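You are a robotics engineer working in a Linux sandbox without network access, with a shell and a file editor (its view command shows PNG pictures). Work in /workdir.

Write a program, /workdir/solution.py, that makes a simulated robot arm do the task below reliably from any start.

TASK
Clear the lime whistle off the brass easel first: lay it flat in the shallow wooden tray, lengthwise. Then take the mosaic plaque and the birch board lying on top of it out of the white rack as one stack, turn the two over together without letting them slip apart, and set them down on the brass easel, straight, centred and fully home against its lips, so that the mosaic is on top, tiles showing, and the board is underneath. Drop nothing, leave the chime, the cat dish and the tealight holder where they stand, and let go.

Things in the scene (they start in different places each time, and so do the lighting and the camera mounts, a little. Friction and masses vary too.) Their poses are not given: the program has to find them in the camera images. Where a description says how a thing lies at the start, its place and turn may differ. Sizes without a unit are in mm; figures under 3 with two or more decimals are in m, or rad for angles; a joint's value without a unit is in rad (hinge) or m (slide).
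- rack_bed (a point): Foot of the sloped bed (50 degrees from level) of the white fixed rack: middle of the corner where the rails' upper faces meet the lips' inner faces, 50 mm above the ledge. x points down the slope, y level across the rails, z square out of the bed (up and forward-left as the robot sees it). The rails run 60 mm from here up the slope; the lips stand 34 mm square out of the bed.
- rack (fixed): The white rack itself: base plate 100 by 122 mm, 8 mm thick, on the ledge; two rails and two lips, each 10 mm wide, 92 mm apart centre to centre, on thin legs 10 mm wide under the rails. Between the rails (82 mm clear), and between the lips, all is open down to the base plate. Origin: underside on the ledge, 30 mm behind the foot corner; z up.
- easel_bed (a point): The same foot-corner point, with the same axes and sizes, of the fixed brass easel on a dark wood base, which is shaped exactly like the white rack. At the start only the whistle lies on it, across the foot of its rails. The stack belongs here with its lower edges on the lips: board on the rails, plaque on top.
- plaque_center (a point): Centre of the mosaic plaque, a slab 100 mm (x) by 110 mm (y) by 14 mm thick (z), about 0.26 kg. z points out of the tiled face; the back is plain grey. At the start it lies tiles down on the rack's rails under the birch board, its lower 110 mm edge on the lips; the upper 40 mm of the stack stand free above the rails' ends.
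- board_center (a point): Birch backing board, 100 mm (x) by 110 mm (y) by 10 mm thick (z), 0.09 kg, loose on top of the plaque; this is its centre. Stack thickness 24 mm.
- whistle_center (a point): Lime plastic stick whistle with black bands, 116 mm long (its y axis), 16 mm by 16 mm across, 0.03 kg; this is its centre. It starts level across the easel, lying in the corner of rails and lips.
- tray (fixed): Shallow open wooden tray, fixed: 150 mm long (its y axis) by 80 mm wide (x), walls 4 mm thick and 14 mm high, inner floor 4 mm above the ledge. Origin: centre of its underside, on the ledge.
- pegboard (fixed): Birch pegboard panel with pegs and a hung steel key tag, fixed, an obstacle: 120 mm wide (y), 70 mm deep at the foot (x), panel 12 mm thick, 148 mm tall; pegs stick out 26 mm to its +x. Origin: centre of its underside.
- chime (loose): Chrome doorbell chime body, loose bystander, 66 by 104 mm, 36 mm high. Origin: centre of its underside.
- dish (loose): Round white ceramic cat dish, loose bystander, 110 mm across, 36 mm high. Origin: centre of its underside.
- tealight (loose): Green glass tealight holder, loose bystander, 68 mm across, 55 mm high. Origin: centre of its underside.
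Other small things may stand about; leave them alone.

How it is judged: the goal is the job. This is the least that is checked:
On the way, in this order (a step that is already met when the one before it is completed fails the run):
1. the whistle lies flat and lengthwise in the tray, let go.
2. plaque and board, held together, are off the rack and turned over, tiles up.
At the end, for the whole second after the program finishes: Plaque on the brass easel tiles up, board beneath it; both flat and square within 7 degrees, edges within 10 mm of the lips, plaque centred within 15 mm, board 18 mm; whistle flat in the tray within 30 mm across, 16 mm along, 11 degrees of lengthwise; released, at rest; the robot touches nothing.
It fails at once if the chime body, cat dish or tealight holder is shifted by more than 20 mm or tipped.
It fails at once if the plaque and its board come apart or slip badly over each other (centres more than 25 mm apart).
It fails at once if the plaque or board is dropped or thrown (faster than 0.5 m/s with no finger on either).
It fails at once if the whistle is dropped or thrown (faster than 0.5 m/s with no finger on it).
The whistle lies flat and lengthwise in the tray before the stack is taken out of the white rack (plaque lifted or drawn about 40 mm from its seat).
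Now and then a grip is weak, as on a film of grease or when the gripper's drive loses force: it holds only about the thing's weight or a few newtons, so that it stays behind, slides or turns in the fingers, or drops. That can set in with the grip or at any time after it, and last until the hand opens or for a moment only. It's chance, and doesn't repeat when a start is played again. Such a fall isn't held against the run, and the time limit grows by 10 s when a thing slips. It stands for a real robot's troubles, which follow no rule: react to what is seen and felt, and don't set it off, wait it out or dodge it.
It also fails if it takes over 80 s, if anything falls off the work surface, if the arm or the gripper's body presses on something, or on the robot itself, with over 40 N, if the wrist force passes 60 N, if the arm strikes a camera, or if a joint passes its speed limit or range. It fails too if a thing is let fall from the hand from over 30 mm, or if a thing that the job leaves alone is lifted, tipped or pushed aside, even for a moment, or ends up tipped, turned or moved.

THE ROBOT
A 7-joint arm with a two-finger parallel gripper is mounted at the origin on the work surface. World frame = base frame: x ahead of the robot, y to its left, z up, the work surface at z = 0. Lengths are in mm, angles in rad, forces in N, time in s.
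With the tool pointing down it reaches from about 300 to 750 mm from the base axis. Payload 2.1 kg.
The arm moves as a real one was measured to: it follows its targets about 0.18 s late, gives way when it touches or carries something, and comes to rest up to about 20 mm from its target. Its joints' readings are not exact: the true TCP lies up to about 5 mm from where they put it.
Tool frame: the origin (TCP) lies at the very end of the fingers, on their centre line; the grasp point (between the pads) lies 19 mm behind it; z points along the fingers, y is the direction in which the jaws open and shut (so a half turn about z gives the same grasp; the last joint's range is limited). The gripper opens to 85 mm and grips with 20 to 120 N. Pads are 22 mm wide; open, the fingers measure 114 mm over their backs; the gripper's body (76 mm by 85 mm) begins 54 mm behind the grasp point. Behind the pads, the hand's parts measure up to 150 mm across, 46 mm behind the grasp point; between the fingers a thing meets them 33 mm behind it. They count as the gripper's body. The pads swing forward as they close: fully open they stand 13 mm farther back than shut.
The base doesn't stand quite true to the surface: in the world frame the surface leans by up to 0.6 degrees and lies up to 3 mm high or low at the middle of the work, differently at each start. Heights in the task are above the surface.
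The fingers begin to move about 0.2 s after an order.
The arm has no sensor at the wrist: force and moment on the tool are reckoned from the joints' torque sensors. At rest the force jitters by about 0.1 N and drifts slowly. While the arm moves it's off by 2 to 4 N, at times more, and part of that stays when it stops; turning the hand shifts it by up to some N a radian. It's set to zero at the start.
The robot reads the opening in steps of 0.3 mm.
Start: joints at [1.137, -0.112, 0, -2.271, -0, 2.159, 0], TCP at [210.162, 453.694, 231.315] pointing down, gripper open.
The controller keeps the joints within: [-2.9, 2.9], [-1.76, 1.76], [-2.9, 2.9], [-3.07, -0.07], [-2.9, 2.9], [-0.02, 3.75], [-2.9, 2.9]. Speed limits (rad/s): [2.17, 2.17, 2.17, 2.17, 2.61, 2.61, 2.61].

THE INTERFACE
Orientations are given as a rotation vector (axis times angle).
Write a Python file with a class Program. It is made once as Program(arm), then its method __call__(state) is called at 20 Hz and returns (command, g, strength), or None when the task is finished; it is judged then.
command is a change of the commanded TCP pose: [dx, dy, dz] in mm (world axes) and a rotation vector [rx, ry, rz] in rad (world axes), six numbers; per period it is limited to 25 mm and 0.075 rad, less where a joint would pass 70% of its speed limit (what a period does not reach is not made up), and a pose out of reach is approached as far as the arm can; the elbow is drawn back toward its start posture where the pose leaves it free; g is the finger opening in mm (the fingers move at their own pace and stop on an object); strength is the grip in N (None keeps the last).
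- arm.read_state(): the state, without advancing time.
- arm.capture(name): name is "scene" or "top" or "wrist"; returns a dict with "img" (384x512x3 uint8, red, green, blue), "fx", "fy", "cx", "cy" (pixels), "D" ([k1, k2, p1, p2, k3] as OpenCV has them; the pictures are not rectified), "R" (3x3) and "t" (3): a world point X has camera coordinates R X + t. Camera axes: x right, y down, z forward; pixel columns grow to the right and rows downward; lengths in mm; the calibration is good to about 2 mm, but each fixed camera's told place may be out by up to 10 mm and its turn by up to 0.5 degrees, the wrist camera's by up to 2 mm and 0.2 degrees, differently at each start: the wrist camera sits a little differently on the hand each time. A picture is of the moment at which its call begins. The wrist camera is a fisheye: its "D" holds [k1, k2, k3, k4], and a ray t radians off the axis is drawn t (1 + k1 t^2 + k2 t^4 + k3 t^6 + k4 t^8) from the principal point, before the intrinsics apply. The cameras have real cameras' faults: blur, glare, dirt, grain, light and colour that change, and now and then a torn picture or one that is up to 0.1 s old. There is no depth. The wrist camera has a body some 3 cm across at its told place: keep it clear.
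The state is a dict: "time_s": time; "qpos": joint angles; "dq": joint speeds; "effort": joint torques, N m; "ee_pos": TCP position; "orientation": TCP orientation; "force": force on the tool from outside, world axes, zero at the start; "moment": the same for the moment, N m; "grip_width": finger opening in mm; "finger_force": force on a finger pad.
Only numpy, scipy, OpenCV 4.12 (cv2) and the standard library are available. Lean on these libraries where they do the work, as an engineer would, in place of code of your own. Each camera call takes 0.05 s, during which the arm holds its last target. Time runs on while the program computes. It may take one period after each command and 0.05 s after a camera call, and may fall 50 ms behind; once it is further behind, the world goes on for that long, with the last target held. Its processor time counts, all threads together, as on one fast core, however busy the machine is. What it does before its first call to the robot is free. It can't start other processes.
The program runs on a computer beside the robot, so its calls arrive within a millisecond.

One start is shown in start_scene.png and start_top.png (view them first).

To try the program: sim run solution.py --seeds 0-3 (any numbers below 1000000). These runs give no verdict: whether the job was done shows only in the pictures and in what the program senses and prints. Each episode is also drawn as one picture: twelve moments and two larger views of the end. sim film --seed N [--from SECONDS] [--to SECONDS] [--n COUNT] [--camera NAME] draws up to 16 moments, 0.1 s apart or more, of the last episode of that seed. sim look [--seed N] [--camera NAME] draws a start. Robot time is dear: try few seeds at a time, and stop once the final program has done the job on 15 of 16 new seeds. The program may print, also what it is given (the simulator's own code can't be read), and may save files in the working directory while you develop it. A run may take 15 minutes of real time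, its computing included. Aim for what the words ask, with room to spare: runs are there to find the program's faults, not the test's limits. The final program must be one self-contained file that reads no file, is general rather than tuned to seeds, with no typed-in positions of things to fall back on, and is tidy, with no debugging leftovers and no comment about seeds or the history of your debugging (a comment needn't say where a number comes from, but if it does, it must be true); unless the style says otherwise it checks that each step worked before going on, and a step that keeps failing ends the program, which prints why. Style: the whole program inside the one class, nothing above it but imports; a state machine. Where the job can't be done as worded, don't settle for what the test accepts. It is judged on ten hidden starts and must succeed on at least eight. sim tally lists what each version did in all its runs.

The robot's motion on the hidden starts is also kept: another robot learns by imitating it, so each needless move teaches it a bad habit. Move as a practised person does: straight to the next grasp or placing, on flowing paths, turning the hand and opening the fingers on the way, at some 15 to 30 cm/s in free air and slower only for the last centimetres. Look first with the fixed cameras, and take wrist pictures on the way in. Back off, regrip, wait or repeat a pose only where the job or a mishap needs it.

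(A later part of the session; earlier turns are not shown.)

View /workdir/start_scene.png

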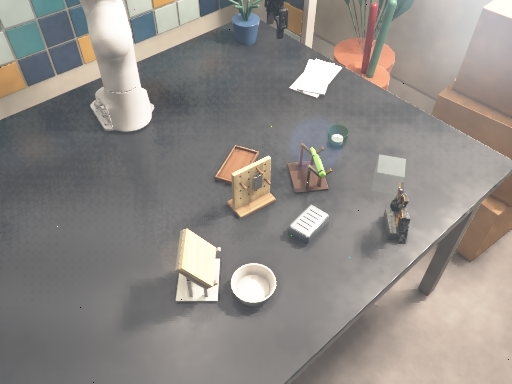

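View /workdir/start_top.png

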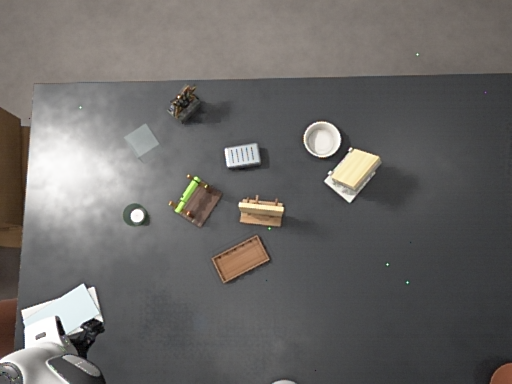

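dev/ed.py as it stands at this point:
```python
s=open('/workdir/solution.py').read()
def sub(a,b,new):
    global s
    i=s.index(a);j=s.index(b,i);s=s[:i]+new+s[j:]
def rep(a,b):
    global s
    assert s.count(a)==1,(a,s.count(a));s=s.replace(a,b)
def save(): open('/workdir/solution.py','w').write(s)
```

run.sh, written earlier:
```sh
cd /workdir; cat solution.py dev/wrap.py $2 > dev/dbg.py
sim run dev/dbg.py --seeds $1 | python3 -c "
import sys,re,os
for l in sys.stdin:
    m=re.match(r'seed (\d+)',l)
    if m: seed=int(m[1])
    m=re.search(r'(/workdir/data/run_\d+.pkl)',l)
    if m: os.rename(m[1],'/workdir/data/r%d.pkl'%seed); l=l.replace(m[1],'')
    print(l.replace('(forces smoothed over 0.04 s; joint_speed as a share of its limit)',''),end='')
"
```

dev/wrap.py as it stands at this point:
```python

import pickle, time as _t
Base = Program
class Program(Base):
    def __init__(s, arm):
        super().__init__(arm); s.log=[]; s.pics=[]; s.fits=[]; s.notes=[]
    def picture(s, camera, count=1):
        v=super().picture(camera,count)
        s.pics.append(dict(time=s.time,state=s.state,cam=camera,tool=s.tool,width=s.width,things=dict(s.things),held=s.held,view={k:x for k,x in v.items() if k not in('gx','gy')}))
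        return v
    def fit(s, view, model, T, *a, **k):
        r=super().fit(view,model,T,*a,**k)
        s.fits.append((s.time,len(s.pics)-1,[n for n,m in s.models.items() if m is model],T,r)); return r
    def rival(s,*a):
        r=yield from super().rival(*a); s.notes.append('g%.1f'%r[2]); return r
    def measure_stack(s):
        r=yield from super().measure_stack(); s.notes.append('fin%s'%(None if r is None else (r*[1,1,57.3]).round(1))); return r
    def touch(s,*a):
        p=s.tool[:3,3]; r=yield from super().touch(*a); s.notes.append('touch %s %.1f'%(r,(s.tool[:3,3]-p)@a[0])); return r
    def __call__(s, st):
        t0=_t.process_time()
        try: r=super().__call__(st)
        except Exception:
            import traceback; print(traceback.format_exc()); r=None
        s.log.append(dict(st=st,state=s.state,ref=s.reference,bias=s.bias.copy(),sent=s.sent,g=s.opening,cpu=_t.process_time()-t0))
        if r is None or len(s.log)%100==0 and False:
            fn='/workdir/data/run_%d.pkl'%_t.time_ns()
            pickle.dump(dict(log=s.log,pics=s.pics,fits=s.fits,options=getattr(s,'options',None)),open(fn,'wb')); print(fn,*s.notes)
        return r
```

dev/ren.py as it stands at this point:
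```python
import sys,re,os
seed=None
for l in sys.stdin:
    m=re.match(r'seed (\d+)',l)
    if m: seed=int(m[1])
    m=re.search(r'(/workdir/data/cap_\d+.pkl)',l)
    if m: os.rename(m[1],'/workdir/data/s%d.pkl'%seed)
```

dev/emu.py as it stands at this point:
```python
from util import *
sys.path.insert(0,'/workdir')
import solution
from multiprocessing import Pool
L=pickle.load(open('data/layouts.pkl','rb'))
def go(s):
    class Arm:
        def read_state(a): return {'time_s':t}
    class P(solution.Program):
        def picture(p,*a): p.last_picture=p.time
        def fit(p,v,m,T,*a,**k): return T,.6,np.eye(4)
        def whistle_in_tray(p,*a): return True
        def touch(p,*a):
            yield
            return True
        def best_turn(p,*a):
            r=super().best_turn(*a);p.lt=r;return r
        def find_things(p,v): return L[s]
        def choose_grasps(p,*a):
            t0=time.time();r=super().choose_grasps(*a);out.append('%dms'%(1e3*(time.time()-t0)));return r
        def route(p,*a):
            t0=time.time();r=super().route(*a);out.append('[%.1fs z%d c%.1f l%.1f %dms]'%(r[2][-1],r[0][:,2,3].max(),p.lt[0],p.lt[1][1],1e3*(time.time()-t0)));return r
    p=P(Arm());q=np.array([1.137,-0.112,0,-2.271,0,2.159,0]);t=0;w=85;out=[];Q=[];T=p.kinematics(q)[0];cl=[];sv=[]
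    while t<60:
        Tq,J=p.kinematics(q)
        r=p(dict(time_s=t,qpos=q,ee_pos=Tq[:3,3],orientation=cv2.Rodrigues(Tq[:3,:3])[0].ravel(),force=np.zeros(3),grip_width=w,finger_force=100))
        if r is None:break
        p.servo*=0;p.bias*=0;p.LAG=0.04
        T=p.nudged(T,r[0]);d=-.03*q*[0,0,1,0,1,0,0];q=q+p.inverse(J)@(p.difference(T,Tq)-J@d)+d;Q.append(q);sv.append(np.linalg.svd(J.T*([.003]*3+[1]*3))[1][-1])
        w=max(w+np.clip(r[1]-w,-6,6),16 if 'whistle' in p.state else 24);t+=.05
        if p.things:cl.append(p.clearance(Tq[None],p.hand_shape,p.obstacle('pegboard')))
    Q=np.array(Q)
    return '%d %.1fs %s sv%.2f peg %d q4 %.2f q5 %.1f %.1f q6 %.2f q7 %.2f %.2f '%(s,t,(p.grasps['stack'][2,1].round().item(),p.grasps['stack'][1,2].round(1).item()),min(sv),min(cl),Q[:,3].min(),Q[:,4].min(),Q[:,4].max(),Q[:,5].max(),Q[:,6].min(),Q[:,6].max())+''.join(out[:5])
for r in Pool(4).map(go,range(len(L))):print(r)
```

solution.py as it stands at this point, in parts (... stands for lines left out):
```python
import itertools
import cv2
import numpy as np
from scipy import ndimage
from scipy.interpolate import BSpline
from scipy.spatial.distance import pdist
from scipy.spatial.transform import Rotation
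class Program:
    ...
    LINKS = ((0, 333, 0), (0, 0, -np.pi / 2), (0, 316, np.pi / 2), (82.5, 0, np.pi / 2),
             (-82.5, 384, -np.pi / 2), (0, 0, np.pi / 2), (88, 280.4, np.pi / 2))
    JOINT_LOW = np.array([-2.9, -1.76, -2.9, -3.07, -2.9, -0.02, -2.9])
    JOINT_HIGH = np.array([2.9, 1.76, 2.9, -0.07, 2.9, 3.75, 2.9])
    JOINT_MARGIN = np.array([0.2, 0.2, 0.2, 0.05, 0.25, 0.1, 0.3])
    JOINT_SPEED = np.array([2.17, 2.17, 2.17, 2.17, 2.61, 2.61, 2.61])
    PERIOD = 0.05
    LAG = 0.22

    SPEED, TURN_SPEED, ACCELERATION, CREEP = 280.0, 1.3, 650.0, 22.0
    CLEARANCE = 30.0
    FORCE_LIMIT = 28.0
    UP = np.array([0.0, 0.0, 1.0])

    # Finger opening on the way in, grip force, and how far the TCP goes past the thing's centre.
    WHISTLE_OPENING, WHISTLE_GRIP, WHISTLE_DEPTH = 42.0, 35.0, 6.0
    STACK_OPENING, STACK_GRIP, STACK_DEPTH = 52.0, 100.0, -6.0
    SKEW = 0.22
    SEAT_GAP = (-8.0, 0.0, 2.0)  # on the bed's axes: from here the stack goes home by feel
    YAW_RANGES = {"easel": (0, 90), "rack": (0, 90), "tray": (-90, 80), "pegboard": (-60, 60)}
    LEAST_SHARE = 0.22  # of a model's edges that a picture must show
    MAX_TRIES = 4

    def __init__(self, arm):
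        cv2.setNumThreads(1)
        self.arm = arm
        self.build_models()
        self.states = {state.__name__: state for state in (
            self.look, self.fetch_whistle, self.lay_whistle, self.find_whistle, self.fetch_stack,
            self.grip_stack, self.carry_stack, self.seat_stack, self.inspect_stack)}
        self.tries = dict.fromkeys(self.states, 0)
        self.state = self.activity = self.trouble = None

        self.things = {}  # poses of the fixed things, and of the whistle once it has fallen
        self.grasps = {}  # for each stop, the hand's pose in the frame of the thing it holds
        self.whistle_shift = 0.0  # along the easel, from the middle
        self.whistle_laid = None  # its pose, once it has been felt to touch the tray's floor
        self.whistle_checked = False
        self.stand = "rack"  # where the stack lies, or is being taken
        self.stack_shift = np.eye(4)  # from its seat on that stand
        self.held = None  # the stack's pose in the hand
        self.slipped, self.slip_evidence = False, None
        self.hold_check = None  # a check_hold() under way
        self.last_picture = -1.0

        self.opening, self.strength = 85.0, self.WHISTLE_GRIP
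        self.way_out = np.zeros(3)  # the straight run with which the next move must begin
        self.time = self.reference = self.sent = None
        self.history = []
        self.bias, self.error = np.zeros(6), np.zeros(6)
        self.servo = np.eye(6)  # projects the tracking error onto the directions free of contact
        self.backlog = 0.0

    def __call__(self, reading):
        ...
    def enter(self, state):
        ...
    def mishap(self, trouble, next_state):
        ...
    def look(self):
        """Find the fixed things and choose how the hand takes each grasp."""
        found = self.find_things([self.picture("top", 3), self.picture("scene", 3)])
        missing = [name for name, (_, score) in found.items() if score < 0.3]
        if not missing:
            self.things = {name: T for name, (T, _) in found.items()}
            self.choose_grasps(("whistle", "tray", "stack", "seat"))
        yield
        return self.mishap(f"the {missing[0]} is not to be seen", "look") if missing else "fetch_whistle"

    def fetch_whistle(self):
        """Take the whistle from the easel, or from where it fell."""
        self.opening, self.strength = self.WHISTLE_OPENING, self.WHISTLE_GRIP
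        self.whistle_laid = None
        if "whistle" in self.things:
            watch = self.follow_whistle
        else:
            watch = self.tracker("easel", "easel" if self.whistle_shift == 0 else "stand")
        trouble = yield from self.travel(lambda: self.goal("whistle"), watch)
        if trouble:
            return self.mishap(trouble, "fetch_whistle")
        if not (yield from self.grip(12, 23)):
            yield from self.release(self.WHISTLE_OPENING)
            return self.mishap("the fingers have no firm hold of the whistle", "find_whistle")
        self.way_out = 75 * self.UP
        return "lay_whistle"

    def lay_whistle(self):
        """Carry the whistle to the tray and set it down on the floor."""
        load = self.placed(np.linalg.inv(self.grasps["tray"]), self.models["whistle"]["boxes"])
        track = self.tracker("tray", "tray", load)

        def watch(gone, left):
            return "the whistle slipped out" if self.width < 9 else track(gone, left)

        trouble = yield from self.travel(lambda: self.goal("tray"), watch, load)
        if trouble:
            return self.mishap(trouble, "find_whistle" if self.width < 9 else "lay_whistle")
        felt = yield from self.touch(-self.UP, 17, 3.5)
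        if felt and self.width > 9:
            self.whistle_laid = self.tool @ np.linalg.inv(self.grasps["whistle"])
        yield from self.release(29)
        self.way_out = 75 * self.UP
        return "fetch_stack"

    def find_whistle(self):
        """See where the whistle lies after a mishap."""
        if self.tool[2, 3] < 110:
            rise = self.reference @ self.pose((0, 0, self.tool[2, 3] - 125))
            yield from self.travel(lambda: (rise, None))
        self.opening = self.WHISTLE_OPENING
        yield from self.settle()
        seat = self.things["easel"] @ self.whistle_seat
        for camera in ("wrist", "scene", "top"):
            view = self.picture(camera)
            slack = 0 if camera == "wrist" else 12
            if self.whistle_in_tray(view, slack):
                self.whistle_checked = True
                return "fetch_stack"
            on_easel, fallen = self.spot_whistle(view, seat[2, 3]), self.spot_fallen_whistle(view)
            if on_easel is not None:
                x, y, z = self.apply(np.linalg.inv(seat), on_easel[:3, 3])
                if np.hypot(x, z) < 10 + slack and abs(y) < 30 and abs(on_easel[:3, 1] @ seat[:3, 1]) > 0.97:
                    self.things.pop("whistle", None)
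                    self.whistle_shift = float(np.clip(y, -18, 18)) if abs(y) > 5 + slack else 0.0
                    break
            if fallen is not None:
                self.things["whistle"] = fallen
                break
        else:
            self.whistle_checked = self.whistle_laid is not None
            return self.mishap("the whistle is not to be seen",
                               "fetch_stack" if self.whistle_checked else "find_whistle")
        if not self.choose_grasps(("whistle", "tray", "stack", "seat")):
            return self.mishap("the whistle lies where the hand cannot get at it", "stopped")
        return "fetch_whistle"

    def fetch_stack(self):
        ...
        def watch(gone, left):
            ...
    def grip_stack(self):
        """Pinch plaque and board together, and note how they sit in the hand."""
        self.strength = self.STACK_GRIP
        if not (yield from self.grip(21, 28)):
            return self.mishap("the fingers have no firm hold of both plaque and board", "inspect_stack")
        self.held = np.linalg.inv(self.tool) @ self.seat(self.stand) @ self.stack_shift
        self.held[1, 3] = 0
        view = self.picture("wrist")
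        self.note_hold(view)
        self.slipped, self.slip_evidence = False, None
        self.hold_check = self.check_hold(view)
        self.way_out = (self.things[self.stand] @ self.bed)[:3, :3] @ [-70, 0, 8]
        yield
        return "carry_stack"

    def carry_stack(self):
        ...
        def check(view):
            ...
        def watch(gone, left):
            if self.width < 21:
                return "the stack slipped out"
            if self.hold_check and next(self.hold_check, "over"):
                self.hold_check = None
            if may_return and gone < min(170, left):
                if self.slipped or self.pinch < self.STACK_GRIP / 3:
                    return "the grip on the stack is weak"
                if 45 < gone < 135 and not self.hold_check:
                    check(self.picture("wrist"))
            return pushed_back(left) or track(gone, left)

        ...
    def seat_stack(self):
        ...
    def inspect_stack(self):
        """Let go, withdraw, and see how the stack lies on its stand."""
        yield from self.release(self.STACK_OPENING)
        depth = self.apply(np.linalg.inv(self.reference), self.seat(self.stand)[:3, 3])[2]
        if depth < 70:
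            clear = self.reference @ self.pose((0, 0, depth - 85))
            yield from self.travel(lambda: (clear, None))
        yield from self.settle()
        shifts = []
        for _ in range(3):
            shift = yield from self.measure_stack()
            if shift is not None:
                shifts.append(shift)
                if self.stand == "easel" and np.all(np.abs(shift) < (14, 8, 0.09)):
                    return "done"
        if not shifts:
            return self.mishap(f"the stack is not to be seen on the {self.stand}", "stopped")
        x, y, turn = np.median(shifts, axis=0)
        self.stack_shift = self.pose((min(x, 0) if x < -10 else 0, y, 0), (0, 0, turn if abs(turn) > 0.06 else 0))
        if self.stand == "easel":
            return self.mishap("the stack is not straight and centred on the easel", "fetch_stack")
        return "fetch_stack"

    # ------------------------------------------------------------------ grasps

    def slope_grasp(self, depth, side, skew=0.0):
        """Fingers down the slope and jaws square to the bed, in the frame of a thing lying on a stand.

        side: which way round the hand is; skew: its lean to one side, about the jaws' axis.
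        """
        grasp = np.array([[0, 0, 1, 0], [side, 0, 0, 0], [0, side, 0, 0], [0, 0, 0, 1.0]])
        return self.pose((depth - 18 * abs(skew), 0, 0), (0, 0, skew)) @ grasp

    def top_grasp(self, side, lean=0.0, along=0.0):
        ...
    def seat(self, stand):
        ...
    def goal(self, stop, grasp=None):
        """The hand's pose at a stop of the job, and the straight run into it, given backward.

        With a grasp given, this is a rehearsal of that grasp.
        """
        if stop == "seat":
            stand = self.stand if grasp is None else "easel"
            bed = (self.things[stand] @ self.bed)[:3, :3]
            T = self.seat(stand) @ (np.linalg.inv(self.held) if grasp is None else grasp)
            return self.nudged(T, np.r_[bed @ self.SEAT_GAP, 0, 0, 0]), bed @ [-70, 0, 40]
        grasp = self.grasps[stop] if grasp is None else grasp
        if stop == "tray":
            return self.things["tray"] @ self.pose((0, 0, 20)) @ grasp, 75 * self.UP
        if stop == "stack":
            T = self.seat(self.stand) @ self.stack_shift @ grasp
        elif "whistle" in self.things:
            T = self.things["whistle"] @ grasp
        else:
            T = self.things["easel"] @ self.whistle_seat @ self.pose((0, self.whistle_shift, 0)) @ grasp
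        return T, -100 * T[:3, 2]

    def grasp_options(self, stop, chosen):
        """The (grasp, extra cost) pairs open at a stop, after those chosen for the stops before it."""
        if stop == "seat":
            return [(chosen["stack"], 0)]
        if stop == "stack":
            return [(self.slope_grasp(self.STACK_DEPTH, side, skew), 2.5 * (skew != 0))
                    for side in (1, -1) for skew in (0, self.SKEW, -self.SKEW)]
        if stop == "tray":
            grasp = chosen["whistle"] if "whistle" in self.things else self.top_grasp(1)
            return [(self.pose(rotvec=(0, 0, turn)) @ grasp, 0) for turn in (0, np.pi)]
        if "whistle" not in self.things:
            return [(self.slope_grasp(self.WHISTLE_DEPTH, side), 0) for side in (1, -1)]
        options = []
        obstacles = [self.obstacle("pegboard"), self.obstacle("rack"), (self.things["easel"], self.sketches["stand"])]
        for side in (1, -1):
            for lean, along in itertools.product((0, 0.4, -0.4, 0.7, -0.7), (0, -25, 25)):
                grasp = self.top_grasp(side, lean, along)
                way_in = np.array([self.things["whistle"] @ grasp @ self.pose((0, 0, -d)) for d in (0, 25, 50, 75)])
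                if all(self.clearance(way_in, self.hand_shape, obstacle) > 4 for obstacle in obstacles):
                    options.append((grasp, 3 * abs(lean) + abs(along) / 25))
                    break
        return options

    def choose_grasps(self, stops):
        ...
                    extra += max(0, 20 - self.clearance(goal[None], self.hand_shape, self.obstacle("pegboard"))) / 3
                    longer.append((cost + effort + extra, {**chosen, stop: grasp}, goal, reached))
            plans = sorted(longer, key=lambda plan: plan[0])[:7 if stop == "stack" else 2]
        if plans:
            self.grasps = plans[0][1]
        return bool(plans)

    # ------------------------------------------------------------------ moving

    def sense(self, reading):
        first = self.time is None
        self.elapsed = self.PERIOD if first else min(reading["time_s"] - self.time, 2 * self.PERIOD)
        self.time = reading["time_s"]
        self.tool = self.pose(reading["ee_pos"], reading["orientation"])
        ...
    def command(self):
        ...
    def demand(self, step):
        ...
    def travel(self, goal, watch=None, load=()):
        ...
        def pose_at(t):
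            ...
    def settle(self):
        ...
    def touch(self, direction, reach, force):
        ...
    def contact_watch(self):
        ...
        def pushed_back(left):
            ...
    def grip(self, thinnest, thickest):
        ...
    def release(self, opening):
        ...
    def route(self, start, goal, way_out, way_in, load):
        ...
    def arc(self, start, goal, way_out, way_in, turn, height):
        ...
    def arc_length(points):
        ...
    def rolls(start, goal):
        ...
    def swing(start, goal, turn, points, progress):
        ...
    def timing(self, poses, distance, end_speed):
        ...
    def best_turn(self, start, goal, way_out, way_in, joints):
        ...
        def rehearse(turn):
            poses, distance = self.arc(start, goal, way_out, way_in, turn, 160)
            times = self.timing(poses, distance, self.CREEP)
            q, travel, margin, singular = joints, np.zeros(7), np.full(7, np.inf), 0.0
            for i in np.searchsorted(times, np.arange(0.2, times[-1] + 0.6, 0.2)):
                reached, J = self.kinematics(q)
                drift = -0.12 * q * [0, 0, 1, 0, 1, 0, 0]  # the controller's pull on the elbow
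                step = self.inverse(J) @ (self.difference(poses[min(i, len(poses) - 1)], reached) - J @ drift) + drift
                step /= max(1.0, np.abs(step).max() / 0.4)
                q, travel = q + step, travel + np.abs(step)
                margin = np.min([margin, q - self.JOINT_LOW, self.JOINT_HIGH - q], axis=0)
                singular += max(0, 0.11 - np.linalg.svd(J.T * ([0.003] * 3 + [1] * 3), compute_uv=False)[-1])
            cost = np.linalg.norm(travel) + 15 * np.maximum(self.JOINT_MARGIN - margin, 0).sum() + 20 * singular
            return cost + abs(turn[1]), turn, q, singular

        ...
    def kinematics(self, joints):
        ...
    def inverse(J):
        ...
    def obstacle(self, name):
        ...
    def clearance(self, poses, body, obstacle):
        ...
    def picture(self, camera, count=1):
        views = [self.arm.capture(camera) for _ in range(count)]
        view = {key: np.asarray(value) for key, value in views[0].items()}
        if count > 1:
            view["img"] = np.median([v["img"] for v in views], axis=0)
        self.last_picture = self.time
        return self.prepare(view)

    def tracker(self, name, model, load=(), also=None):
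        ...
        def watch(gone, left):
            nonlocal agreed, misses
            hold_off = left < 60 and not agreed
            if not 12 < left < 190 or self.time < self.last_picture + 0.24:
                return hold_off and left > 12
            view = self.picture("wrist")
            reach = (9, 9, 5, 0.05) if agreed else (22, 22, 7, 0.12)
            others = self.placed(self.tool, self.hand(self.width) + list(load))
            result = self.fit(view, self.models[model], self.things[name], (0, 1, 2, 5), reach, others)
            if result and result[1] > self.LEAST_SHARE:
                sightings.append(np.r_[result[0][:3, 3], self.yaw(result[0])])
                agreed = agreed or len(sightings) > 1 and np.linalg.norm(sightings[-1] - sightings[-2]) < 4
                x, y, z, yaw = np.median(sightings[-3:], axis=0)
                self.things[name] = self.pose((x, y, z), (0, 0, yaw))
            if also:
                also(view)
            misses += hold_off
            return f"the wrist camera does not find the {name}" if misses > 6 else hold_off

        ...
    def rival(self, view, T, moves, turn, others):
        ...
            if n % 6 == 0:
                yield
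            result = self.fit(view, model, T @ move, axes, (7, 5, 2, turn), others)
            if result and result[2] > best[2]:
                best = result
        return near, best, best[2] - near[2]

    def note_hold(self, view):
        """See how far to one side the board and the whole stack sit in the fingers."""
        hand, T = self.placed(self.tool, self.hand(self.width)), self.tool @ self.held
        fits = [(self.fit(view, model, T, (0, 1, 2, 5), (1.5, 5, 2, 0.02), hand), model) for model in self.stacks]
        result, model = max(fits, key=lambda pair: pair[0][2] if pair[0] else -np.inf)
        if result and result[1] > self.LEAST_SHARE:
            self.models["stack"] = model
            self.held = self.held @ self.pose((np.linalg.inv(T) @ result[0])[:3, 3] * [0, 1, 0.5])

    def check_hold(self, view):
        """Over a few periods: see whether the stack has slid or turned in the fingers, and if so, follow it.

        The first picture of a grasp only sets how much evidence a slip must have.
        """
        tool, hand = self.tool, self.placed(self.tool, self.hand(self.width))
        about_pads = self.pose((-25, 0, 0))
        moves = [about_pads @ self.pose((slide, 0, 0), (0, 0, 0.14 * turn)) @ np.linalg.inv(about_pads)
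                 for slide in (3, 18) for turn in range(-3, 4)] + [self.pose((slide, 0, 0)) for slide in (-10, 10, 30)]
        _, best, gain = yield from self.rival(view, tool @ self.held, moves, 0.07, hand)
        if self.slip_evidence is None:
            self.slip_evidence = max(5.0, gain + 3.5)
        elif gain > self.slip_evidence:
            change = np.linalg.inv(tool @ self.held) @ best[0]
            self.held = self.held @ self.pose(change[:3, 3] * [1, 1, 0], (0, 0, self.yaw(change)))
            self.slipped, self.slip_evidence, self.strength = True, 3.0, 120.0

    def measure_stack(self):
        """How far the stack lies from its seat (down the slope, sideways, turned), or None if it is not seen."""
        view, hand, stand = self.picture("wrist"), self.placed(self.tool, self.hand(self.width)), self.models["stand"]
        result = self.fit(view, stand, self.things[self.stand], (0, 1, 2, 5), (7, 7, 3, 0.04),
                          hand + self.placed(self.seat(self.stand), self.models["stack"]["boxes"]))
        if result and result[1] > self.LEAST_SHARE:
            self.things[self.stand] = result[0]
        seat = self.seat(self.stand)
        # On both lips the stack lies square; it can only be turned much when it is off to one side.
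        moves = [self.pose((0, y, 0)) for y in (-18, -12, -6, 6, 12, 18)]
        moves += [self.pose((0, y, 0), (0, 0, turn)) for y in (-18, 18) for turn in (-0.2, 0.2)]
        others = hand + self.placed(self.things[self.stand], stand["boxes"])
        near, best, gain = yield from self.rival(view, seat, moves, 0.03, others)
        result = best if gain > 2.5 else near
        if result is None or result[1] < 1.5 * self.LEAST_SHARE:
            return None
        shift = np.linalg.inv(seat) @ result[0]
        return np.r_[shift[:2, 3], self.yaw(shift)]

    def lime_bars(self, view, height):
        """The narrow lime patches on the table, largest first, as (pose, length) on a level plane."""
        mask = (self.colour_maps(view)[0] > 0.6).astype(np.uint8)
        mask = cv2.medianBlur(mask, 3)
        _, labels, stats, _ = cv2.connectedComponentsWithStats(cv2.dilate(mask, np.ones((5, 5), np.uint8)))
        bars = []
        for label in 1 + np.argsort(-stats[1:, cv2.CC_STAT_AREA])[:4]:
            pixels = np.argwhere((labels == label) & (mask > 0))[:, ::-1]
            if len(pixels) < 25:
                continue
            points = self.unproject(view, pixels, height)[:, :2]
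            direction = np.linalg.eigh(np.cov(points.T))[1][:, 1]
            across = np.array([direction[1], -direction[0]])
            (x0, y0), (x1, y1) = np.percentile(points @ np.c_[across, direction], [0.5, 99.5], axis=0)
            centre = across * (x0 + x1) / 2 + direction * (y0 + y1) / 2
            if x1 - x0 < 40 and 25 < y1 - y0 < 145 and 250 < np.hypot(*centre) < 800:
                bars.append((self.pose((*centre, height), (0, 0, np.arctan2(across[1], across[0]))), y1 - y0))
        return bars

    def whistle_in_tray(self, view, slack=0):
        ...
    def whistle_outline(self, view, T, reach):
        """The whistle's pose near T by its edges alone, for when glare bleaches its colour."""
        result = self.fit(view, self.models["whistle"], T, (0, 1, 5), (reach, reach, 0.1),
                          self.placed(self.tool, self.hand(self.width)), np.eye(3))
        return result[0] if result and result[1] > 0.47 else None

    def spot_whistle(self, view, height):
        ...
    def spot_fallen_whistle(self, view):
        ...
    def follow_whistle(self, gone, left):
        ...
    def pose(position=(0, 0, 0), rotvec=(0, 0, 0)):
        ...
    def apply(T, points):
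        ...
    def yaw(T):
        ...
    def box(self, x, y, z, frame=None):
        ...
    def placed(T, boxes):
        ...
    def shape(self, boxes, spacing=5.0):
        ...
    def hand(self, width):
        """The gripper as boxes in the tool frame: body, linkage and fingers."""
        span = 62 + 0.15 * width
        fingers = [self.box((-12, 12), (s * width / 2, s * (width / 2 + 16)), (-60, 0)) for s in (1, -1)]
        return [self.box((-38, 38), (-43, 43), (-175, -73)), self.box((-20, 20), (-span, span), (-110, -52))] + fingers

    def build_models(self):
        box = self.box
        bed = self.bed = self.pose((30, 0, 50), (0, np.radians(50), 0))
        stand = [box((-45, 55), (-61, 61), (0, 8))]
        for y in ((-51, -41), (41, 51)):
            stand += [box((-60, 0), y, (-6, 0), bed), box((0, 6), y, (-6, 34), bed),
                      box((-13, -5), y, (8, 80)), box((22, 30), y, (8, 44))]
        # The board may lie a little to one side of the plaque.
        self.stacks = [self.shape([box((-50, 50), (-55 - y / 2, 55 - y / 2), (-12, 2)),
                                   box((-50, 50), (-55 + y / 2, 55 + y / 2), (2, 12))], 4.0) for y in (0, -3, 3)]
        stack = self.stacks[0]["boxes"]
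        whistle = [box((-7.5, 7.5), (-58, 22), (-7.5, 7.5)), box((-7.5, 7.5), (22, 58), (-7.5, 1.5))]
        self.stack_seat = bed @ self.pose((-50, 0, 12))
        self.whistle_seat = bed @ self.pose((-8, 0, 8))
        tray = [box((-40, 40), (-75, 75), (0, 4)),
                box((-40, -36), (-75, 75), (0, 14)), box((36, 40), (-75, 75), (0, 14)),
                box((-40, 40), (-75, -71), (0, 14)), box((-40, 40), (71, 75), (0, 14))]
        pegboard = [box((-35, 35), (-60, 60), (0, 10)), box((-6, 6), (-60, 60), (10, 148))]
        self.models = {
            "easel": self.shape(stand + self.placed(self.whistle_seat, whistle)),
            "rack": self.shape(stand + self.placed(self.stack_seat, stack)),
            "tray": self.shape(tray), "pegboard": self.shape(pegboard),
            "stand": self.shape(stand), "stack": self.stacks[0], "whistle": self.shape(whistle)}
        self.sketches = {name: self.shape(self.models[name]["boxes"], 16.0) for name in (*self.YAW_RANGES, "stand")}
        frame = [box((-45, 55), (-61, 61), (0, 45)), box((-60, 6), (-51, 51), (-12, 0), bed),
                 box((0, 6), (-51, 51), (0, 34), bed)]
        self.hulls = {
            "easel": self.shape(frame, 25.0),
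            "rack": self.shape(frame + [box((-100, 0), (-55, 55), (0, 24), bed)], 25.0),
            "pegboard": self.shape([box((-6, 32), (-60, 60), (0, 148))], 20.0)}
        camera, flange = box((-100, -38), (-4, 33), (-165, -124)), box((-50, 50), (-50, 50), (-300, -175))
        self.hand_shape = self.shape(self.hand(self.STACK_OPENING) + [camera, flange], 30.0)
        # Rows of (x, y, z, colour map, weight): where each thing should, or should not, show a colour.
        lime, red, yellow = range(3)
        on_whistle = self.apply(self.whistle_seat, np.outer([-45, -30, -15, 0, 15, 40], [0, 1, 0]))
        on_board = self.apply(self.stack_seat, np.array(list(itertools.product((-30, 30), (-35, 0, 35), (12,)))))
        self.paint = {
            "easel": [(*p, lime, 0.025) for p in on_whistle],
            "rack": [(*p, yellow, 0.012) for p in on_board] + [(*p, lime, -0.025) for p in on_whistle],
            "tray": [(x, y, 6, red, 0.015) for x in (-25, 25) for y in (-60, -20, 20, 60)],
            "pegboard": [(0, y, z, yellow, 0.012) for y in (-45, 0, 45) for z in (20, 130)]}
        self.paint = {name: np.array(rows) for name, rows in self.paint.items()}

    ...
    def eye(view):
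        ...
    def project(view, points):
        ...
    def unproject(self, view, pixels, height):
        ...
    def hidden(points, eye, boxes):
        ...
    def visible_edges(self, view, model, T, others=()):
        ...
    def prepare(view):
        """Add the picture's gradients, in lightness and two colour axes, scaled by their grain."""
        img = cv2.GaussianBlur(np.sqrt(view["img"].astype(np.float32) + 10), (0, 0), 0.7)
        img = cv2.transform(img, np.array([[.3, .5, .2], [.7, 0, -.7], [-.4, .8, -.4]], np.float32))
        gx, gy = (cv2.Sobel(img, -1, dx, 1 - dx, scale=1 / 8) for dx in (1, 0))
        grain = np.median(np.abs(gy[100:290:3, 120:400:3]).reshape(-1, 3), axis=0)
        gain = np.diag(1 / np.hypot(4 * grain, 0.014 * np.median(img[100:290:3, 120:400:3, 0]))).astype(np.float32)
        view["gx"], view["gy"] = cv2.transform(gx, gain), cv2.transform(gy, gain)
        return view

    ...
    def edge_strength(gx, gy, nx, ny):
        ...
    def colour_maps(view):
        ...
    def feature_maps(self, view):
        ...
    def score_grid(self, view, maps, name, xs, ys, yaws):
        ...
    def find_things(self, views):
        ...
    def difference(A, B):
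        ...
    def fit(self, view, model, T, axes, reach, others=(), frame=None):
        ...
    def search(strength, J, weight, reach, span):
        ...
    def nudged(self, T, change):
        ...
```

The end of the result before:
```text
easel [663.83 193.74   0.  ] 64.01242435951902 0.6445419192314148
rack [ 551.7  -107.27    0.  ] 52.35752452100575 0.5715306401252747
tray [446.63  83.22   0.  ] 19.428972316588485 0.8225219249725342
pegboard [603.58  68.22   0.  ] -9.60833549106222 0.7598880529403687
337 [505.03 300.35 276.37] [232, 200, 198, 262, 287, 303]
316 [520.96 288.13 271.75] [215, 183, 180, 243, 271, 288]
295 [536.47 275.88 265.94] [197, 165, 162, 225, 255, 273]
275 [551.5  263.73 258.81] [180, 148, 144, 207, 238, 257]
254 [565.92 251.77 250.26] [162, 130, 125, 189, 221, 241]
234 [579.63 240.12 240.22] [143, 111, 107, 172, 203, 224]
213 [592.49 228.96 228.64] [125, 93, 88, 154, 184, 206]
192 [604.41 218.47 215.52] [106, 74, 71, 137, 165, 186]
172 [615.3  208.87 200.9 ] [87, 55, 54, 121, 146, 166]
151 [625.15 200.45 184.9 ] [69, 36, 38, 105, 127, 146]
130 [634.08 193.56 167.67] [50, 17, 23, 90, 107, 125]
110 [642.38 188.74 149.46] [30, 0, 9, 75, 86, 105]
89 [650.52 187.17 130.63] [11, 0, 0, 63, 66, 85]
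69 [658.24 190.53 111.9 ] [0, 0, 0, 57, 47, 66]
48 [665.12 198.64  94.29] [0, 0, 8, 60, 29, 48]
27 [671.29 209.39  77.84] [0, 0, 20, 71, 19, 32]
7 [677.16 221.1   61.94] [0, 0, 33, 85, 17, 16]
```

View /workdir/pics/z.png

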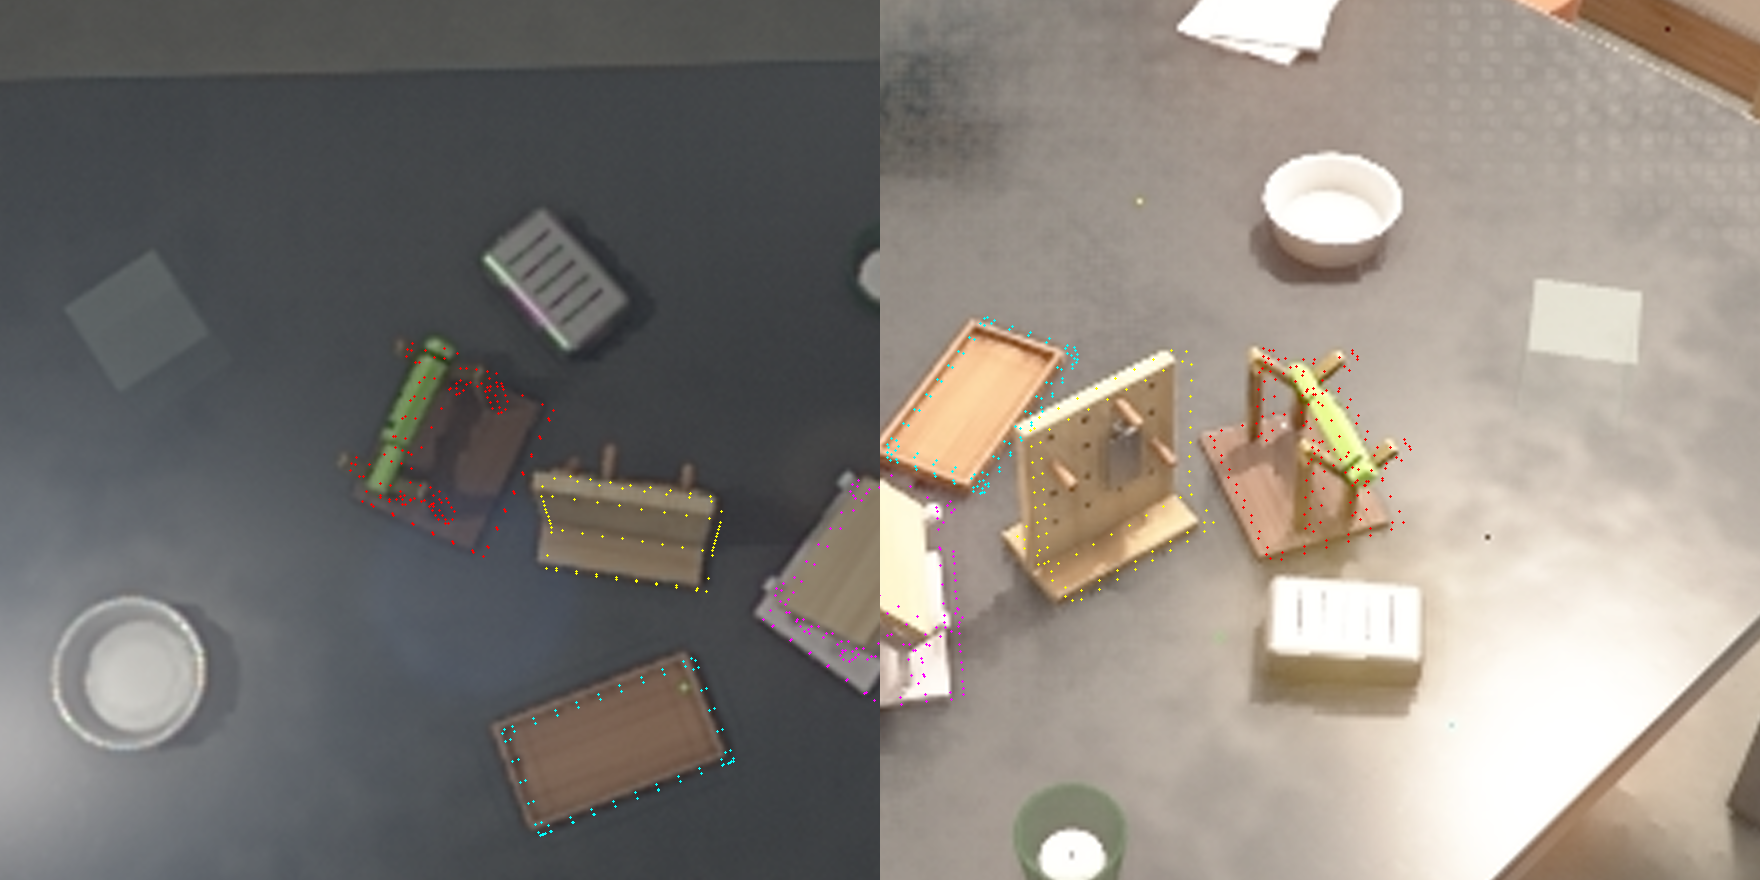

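```bash
cd /workdir/dev; python3 - <<'E'
from ed import *
# pictures carry the hand's pose
rep('''        views = [self.arm.capture(camera) for _ in range(count)]
''','''        """A view ready for fitting, with the hand's pose and boxes at that moment."""
        reading = self.arm.read_state()
        views = [self.arm.capture(camera) for _ in range(count)]
''')
rep('''        self.last_picture = self.time
''','''        view["tool"] = self.pose(reading["ee_pos"], reading["orientation"])
        view["hand"] = self.placed(view["tool"], self.hand(self.width))
        self.last_picture = self.time
''')
rep("others = self.placed(self.tool, self.hand(self.width) + list(load))",'others = view["hand"] + self.placed(view["tool"], load)')
sub("    def note_hold(","    def lime_bars(",'''    def note_hold(self, view):
        """See how far to one side the board and the whole stack sit in the fingers."""
        T = view["tool"] @ self.held
        fits = [(self.fit(view, model, T, (0, 1, 2, 5), (1.5, 5, 2, 0.02), view["hand"]), model)
                for model in self.stacks]
        result, model = max(fits, key=lambda pair: pair[0][2] if pair[0] else -np.inf)
        if result and result[1] > self.LEAST_SHARE:
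            self.models["stack"] = model
            self.held = self.held @ self.pose((np.linalg.inv(T) @ result[0])[:3, 3] * [0, 1, 0.5])
        self.first_held, self.doubts = self.held, []

    def check_hold(self, view):
        """Over a few periods: see whether the stack has slid or turned in the fingers, and if so, follow it.

        A slip must show in two pictures running, and more clearly than in the first picture of the grasp.
        """
        pads = self.pose(self.apply(np.linalg.inv(self.held), np.array([0, 0, -19])))
        moves = [pads @ self.pose((slide, 0, 0), (0, 0, 0.14 * turn)) @ np.linalg.inv(pads)
                 for slide in (3, 18) for turn in range(-3, 4)] + [self.pose((slide, 0, 0)) for slide in (-10, 10, 30)]
        T = view["tool"] @ self.held
        _, best, gain = yield from self.rival(view, T, moves, 0.07, view["hand"])
        self.doubts.append(gain)
        if len(self.doubts) < 3 or min(self.doubts[-2:]) < max(4.5, self.doubts[0] + 3):
            return
        change = np.linalg.inv(T) @ best[0]
        held = self.held @ self.pose(change[:3, 3] * [1, 1, 0], (0, 0, self.yaw(change)))
        total = np.linalg.inv(self.first_held) @ held
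        if -10 < total[0, 3] < 38 and abs(total[1, 3]) < 25 and abs(self.yaw(total)) < 0.55:
            self.held, self.slipped, self.strength = held, True, 120.0

    def measure_stack(self):
        """How far the stack lies from its seat (down the slope, sideways, turned), or None if it is not there whole."""
        view, stand = self.picture("wrist"), self.models["stand"]
        result = self.fit(view, stand, self.things[self.stand], (0, 1, 2, 5), (7, 7, 3, 0.04),
                          view["hand"] + self.placed(self.seat(self.stand), self.models["stack"]["boxes"]))
        if result and result[1] > self.LEAST_SHARE:
            self.things[self.stand] = result[0]
        seat = self.seat(self.stand)
        # On both lips the stack lies square; it can only be turned much when it is off to one side.
        moves = [self.pose((0, y, 0)) for y in (-18, -12, -6, 6, 12, 18)]
        moves += [self.pose((0, y, 0), (0, 0, turn)) for y in (-18, 18) for turn in (-0.2, 0.2)]
        others = view["hand"] + self.placed(self.things[self.stand], stand["boxes"])
        near, best, gain = yield from self.rival(view, seat, moves, 0.03, others)
        result = best if gain > 2.5 else near
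        if result is None or result[1] < self.LEAST_SHARE:
            return None
        alone = self.fit(view, self.models["plaque"], self.things[self.stand] @ self.stack_seat,
                         (0, 1, 2, 5), (3, 10, 1.5, 0.03), others)
        if alone and alone[1] > result[1] + 0.12:
            return None
        shift = np.linalg.inv(seat) @ result[0]
        return np.r_[shift[:2, 3], self.yaw(shift)]

''')
rep('''(reach, reach, 0.1),
                          self.placed(self.tool, self.hand(self.width)), np.eye(3))''','''(reach, reach, 0.1), view["hand"], np.eye(3))''')
rep('"stack": self.stacks[0]','"stack": self.stacks[0], "plaque": self.shape(stack[:1], 4.0),\n           ')
rep("        self.held = None  # the stack's pose in the hand\n        self.slipped, self.slip_evidence = False, None\n","        self.held = self.first_held = None  # the stack's pose in the hand: now, and when gripped\n        self.slipped, self.doubts = False, []\n")
rep("        self.slipped, self.slip_evidence = False, None\n","        self.slipped = False\n")
rep("gone < min(170, left)","gone < min(220, left)")
rep("45 < gone < 135","45 < gone < 170")
rep('the stack is not to be seen on the {self.stand}','plaque and board are not seen together on the {self.stand}')
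# noise
rep('''        grain = np.median(np.abs(gy[100:290:3, 120:400:3]).reshape(-1, 3), axis=0)
        gain = np.diag(1 / np.hypot(4 * grain, 0.014 * np.median(img[100:290:3, 120:400:3, 0]))).astype(np.float32)
''','''        middle = np.s_[100:290:3, 120:400:3]
        faintest = 0.014 * np.median(img[middle][..., 0])
        if np.median(np.abs(gy[middle][..., 1])) > 0.4 * faintest:
            gx, gy = cv2.GaussianBlur(gx, (0, 0), 0.9), cv2.GaussianBlur(gy, (0, 0), 0.9)
        grain = np.median(np.abs(gy[middle]), axis=(0, 1))
        gain = np.diag(1 / np.hypot(4 * grain, faintest)).astype(np.float32)
''')
# carry the wrist camera's correction over to the other things
rep('''        trouble = yield from self.travel(lambda: self.goal("whistle"), watch)
''','''        first_guess = self.things["easel"]
        trouble = yield from self.travel(lambda: self.goal("whistle"), watch)
        if self.tries["lay_whistle"] == 0:
            # The fixed cameras' error is much the same for everything they found.
            correction = self.pose((self.things["easel"] - first_guess)[:3, 3])
            self.things.update({name: correction @ self.things[name] for name in ("tray", "rack", "pegboard")})
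''')
rep("reach = (9, 9, 5, 0.05) if agreed else (22, 22, 7, 0.12)","reach = (9, 9, 4, 0.05) if agreed else (22, 22, 5, 0.12)")
rep("self.pose((0, 0, 20)) @ grasp","self.pose((0, 0, 21)) @ grasp")
rep("self.touch(-self.UP, 17, 3.5)","self.touch(-self.UP, 22, 3.5)")
rep("1.3, 650.0, 22.0","1.3, 650.0, 24.0")
# grasps
sub("    def slope_grasp(","    def seat(",'''    def slope_grasp(self, side):
        """Fingers down the slope and jaws square to the bed; side says which way round the hand is."""
        return np.array([[0, 0, 1, 0], [side, 0, 0, 0], [0, side, 0, 0], [0, 0, 0, 1.0]])

    def stack_grasp(self, side, lean, across):
        """Over the top edge as deep as the palm allows, leaning and shifted to one side, in the stack's frame."""
        depth = (self.STACK_DEPTH - 20 * abs(np.tan(lean))) * np.cos(lean)
        return self.pose((depth - 50, -across * np.sign(lean), 0), (0, 0, lean)) @ self.slope_grasp(side)

    def easel_grasp(self, side, steeper):
        """On the whistle in the easel, with the fingers steeper than the slope, in the whistle's frame."""
        deeper = self.pose((0, 0, self.WHISTLE_DEPTH + 3 * (steeper > 0)))
        return self.pose(rotvec=(0, steeper, 0)) @ self.slope_grasp(side) @ deeper

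    def top_grasp(self, side, lean=0.0, along=0.0):
        """Fingers down and jaws across the whistle, in the frame of a whistle lying flat."""
        grasp = np.array([[0, side, 0, 0], [side, 0, 0, 0], [0, 0, -1, 0], [0, 0, 0, 1.0]])
        return self.pose((0, along, 11 * abs(np.sin(lean)) - self.WHISTLE_DEPTH), (lean, 0, 0)) @ grasp

''')
sub("    # Finger opening on","    SEAT_GAP",'''    # Finger opening on the way in, grip force, and depth of the TCP: past the whistle's axis, past the stack's edge.
    WHISTLE_OPENING, WHISTLE_GRIP, WHISTLE_DEPTH = 42.0, 35.0, 6.0
    STACK_OPENING, STACK_GRIP, STACK_DEPTH = 52.0, 100.0, 44.0
''')
sub("    def grasp_options(","    # ------------------------------------------------------------------ moving",'''    def cramp(self, stop, grasp):
        """A cost for how near the pegboard the hand comes at a stop and on its straight runs in and out."""
        T, way_in = self.goal(stop, grasp)
        runs = [way_in, -85 * T[:3, 2]]
        if stop == "stack":
            runs.append(-70 * self.seat(self.stand)[:3, 0])
        poses = np.array([T] + [self.pose(run * share) @ T for run in runs for share in (0.3, 0.6, 0.9)])
        room = self.clearance(poses, self.hand_shape, self.obstacle("pegboard"))
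        return 0.3 * max(0, 25 - room) + 1.5 * max(0, 12 - room) + self.IMPOSSIBLE * (room < 1)

    def grasp_options(self, stop):
        """The few most promising (extra cost, grasp) pairs for taking the whistle or the stack."""
        options = []
        for side in (1, -1):
            if stop == "stack":
                leans = [(0, 0)] + [(sign * lean, across) for sign in (1, -1)
                                    for lean, across in ((0.22, 0), (0.22, 18), (0.45, 0), (0.45, 18), (0.6, 22))]
                grasps = [(11 * abs(lean) + across / 12, self.stack_grasp(side, lean, across)) for lean, across in leans]
                grasps = [(cost + self.cramp("seat", grasp), grasp) for cost, grasp in grasps]
            elif "whistle" in self.things:
                grasps = [(3 * abs(lean) + abs(along) / 25, self.top_grasp(side, lean, along))
                          for lean in (0, 0.4, -0.4, 0.7, -0.7) for along in (0, -25, 25)]
                grasps = [(cost, grasp) for cost, grasp in grasps if self.clear_of_stands(self.things["whistle"] @ grasp)]
            else:
                grasps = [(7 * steeper, self.easel_grasp(side, steeper)) for steeper in (0, 0.3, 0.65)]
            grasps = sorted(((cost + self.cramp(stop, grasp), grasp) for cost, grasp in grasps), key=lambda g: g[0])
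            options += grasps[:3 if stop == "stack" else 2]
        return options

    def clear_of_stands(self, T):
        way_in = np.array([T @ self.pose((0, 0, -d)) for d in (0, 25, 50, 75)])
        obstacles = self.obstacle("rack"), (self.things["easel"], self.sketches["stand"])
        return all(self.clearance(way_in, self.hand_shape, obstacle) > 4 for obstacle in obstacles)

    def choose_grasps(self):
        """Pick the grasps that need least joint travel, within the joints' ranges and clear of the pegboard.

        Returns whether the job can be done with them.
        """
        plans = [(0.0, {}, self.reference, self.joints)]
        for stop in ("whistle", "tray", "stack", "seat"):
            options = self.grasp_options(stop) if stop in ("whistle", "stack") else None
            longer = []
            for cost, chosen, start, joints in plans:
                if stop == "tray":
                    grasp = chosen["whistle"] if "whistle" in self.things else self.top_grasp(1)
                    options = [(self.cramp(stop, g), g) for g in (grasp, self.pose(rotvec=(0, 0, np.pi)) @ grasp)]
                elif stop == "seat":
                    options = [(0, chosen["stack"])]
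                way_out = -70 * start[:3, 2] if stop == "seat" else 75 * self.UP * bool(chosen)
                for extra, grasp in options:
                    goal, way_in = self.goal(stop, grasp)
                    effort, _, reached = self.best_turn(start, goal, way_out, way_in, joints)
                    longer.append((cost + effort + extra, {**chosen, stop: grasp}, goal, reached))
            plans = sorted(longer, key=lambda plan: plan[0])[:8 if stop == "stack" else 2]
        if not plans or plans[0][0] >= self.IMPOSSIBLE:
            return False
        self.grasps = plans[0][1]
        return True

''')
rep("    MAX_TRIES = 4\n","    IMPOSSIBLE = 1000.0  # a plan's cost\n    MAX_TRIES = 4\n")
sub("        if not missing:","    def fetch_whistle",'''        if missing:
            return self.mishap(f"the {missing[0]} is not to be seen", "look")
        self.things = {name: T for name, (T, _) in found.items()}
        if not self.choose_grasps():
            return self.mishap("the pegboard leaves the hand no room", "stopped")
        yield
        return "fetch_whistle"

''')
rep('self.choose_grasps(("whistle", "tray", "stack", "seat"))','self.choose_grasps()')
rep("+ 20 * singular\n","+ 20 * singular\n            cost += max(0, np.linalg.norm((self.kinematics(q)[0] - goal)[:3, 3]) - 5)\n")
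rep('''        return [self.box((-38, 38), (-43, 43), (-175, -73)), self.box((-20, 20), (-span, span), (-110, -52))] + fingers''','''        return [self.box((-38, 38), (-43, 43), (-175, -73)), self.box((-20, 20), (-50, 50), (-105, -52)),
                self.box((-15, 15), (-span, span), (-92, -52)), *fingers]''')
rep('self.shape([box((-6, 32), (-60, 60), (0, 148))], 20.0)}','self.shape(pegboard + [box((6, 32), (-52, 52), (60, 138))], 20.0)}')
rep("        self.held[1, 3] = 0\n","        self.held[1, 3] = 0  # the jaws centre it\n")
save()
E
python3 - <<'E'
s=open('wrap.py').read()
a=s.index("        if r is None or len(s.log)");
s=s[:a]+'''        pickle.dump((s.log[-1],s.pics[s.np:],s.fits[s.nf:]),s.f); s.f.flush(); s.np,s.nf=len(s.pics),len(s.fits)
        if r is None: print(*s.notes)
        return r
'''
s=s.replace("s.notes=[]","s.notes=[]; s.np=s.nf=0; fn='/workdir/data/run_%d.pkl'%_t.time_ns(); s.f=open(fn,'wb'); print(fn)")
open('wrap.py','w').write(s)
open('conv.py','w').write('''import pickle,os
def conv(src,dst):
    d=dict(log=[],pics=[],fits=[]);f=open(src,'rb')
    try:
        while True:
            l,p,x=pickle.load(f);d['log'].append(l);d['pics']+=p;d['fits']+=x
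    except Exception: pass
    pickle.dump(d,open(dst,'wb'));os.remove(src)
''')
s=open('run.sh').read().replace("import sys,re,os","import sys,re,os;sys.path.insert(0,'dev');from conv import conv").replace("os.rename(m[1],'/workdir/data/r%d.pkl'%seed); l=l.replace(m[1],'')","conv(m[1],'/workdir/data/r%d.pkl'%seed); continue")
open('run.sh','w').write(s)
s=open('emu.py').read().replace("def picture(p,*a): p.last_picture=p.time","def picture(p,*a): p.last_picture=p.time;return dict(tool=p.tool,hand=[])").replace("return T,.6,np.eye(4)","return T,.6,5.")
s=s.replace("p.grasps['stack'][1,2].round(1).item())","p.grasps['stack'][1,2].round(1).item(),p.grasps['stack'][1,3].round().item(),p.grasps['whistle'][2,2].round(1).item())")
s=s.replace("L=pickle.load(open('data/layouts.pkl','rb'))","""L=pickle.load(open('data/layouts.pkl','rb'))
if len(sys.argv)>1:
    rng=np.random.default_rng(1);L=[];po=solution.Program.pose
    while len(L)<int(sys.argv[1]):
        def st(sg):
            while True:
                p=np.array([rng.uniform(450,670),sg*rng.uniform(90,345),0])
                if np.hypot(*p[:2])<712:return po(p,(0,0,np.radians(rng.uniform(38,80))))
        a,b=st(1),st(-1);g=po((rng.uniform(570,725),rng.uniform(-125,120),0),(0,0,rng.uniform(-.5,.5)));t=po((rng.uniform(400,555),rng.uniform(-95,130),0),(0,0,rng.uniform(-.5,.5)))
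        if rng.random()<.5:a,b=b,a
        from scipy.spatial.distance import pdist
        if pdist([x[:2,3] for x in(a,b,g,t)]).min()>135 and min(np.linalg.norm((x-g)[:2,3]) for x in(a,b))<175: L.append(dict(easel=(a,1),rack=(b,1),tray=(t,1),pegboard=(g,1)))
""").replace("    Q=np.array(Q)","    if not p.grasps:return '%d no plan'%s\n    Q=np.array(Q)")
open('emu.py','w').write(s)
E
cd ..; OMP_NUM_THREADS=1 python3 dev/emu.py | grep -v Done | cut -c1-105; echo; OMP_NUM_THREADS=1 python3 dev/emu.py 48| grep -v Done | cut -c1-105
```

```text
Traceback (most recent call last):
  File "/workdir/dev/emu.py", line 3, in <module>
    import solution
  File "/workdir/solution.py", line 935
    , "whistle": self.shape(whistle)}
    ^
SyntaxError: invalid syntax
Traceback (most recent call last):
  File "/workdir/dev/emu.py", line 3, in <module>
    import solution
  File "/workdir/solution.py", line 935
    , "whistle": self.shape(whistle)}
    ^
SyntaxError: invalid syntax
```

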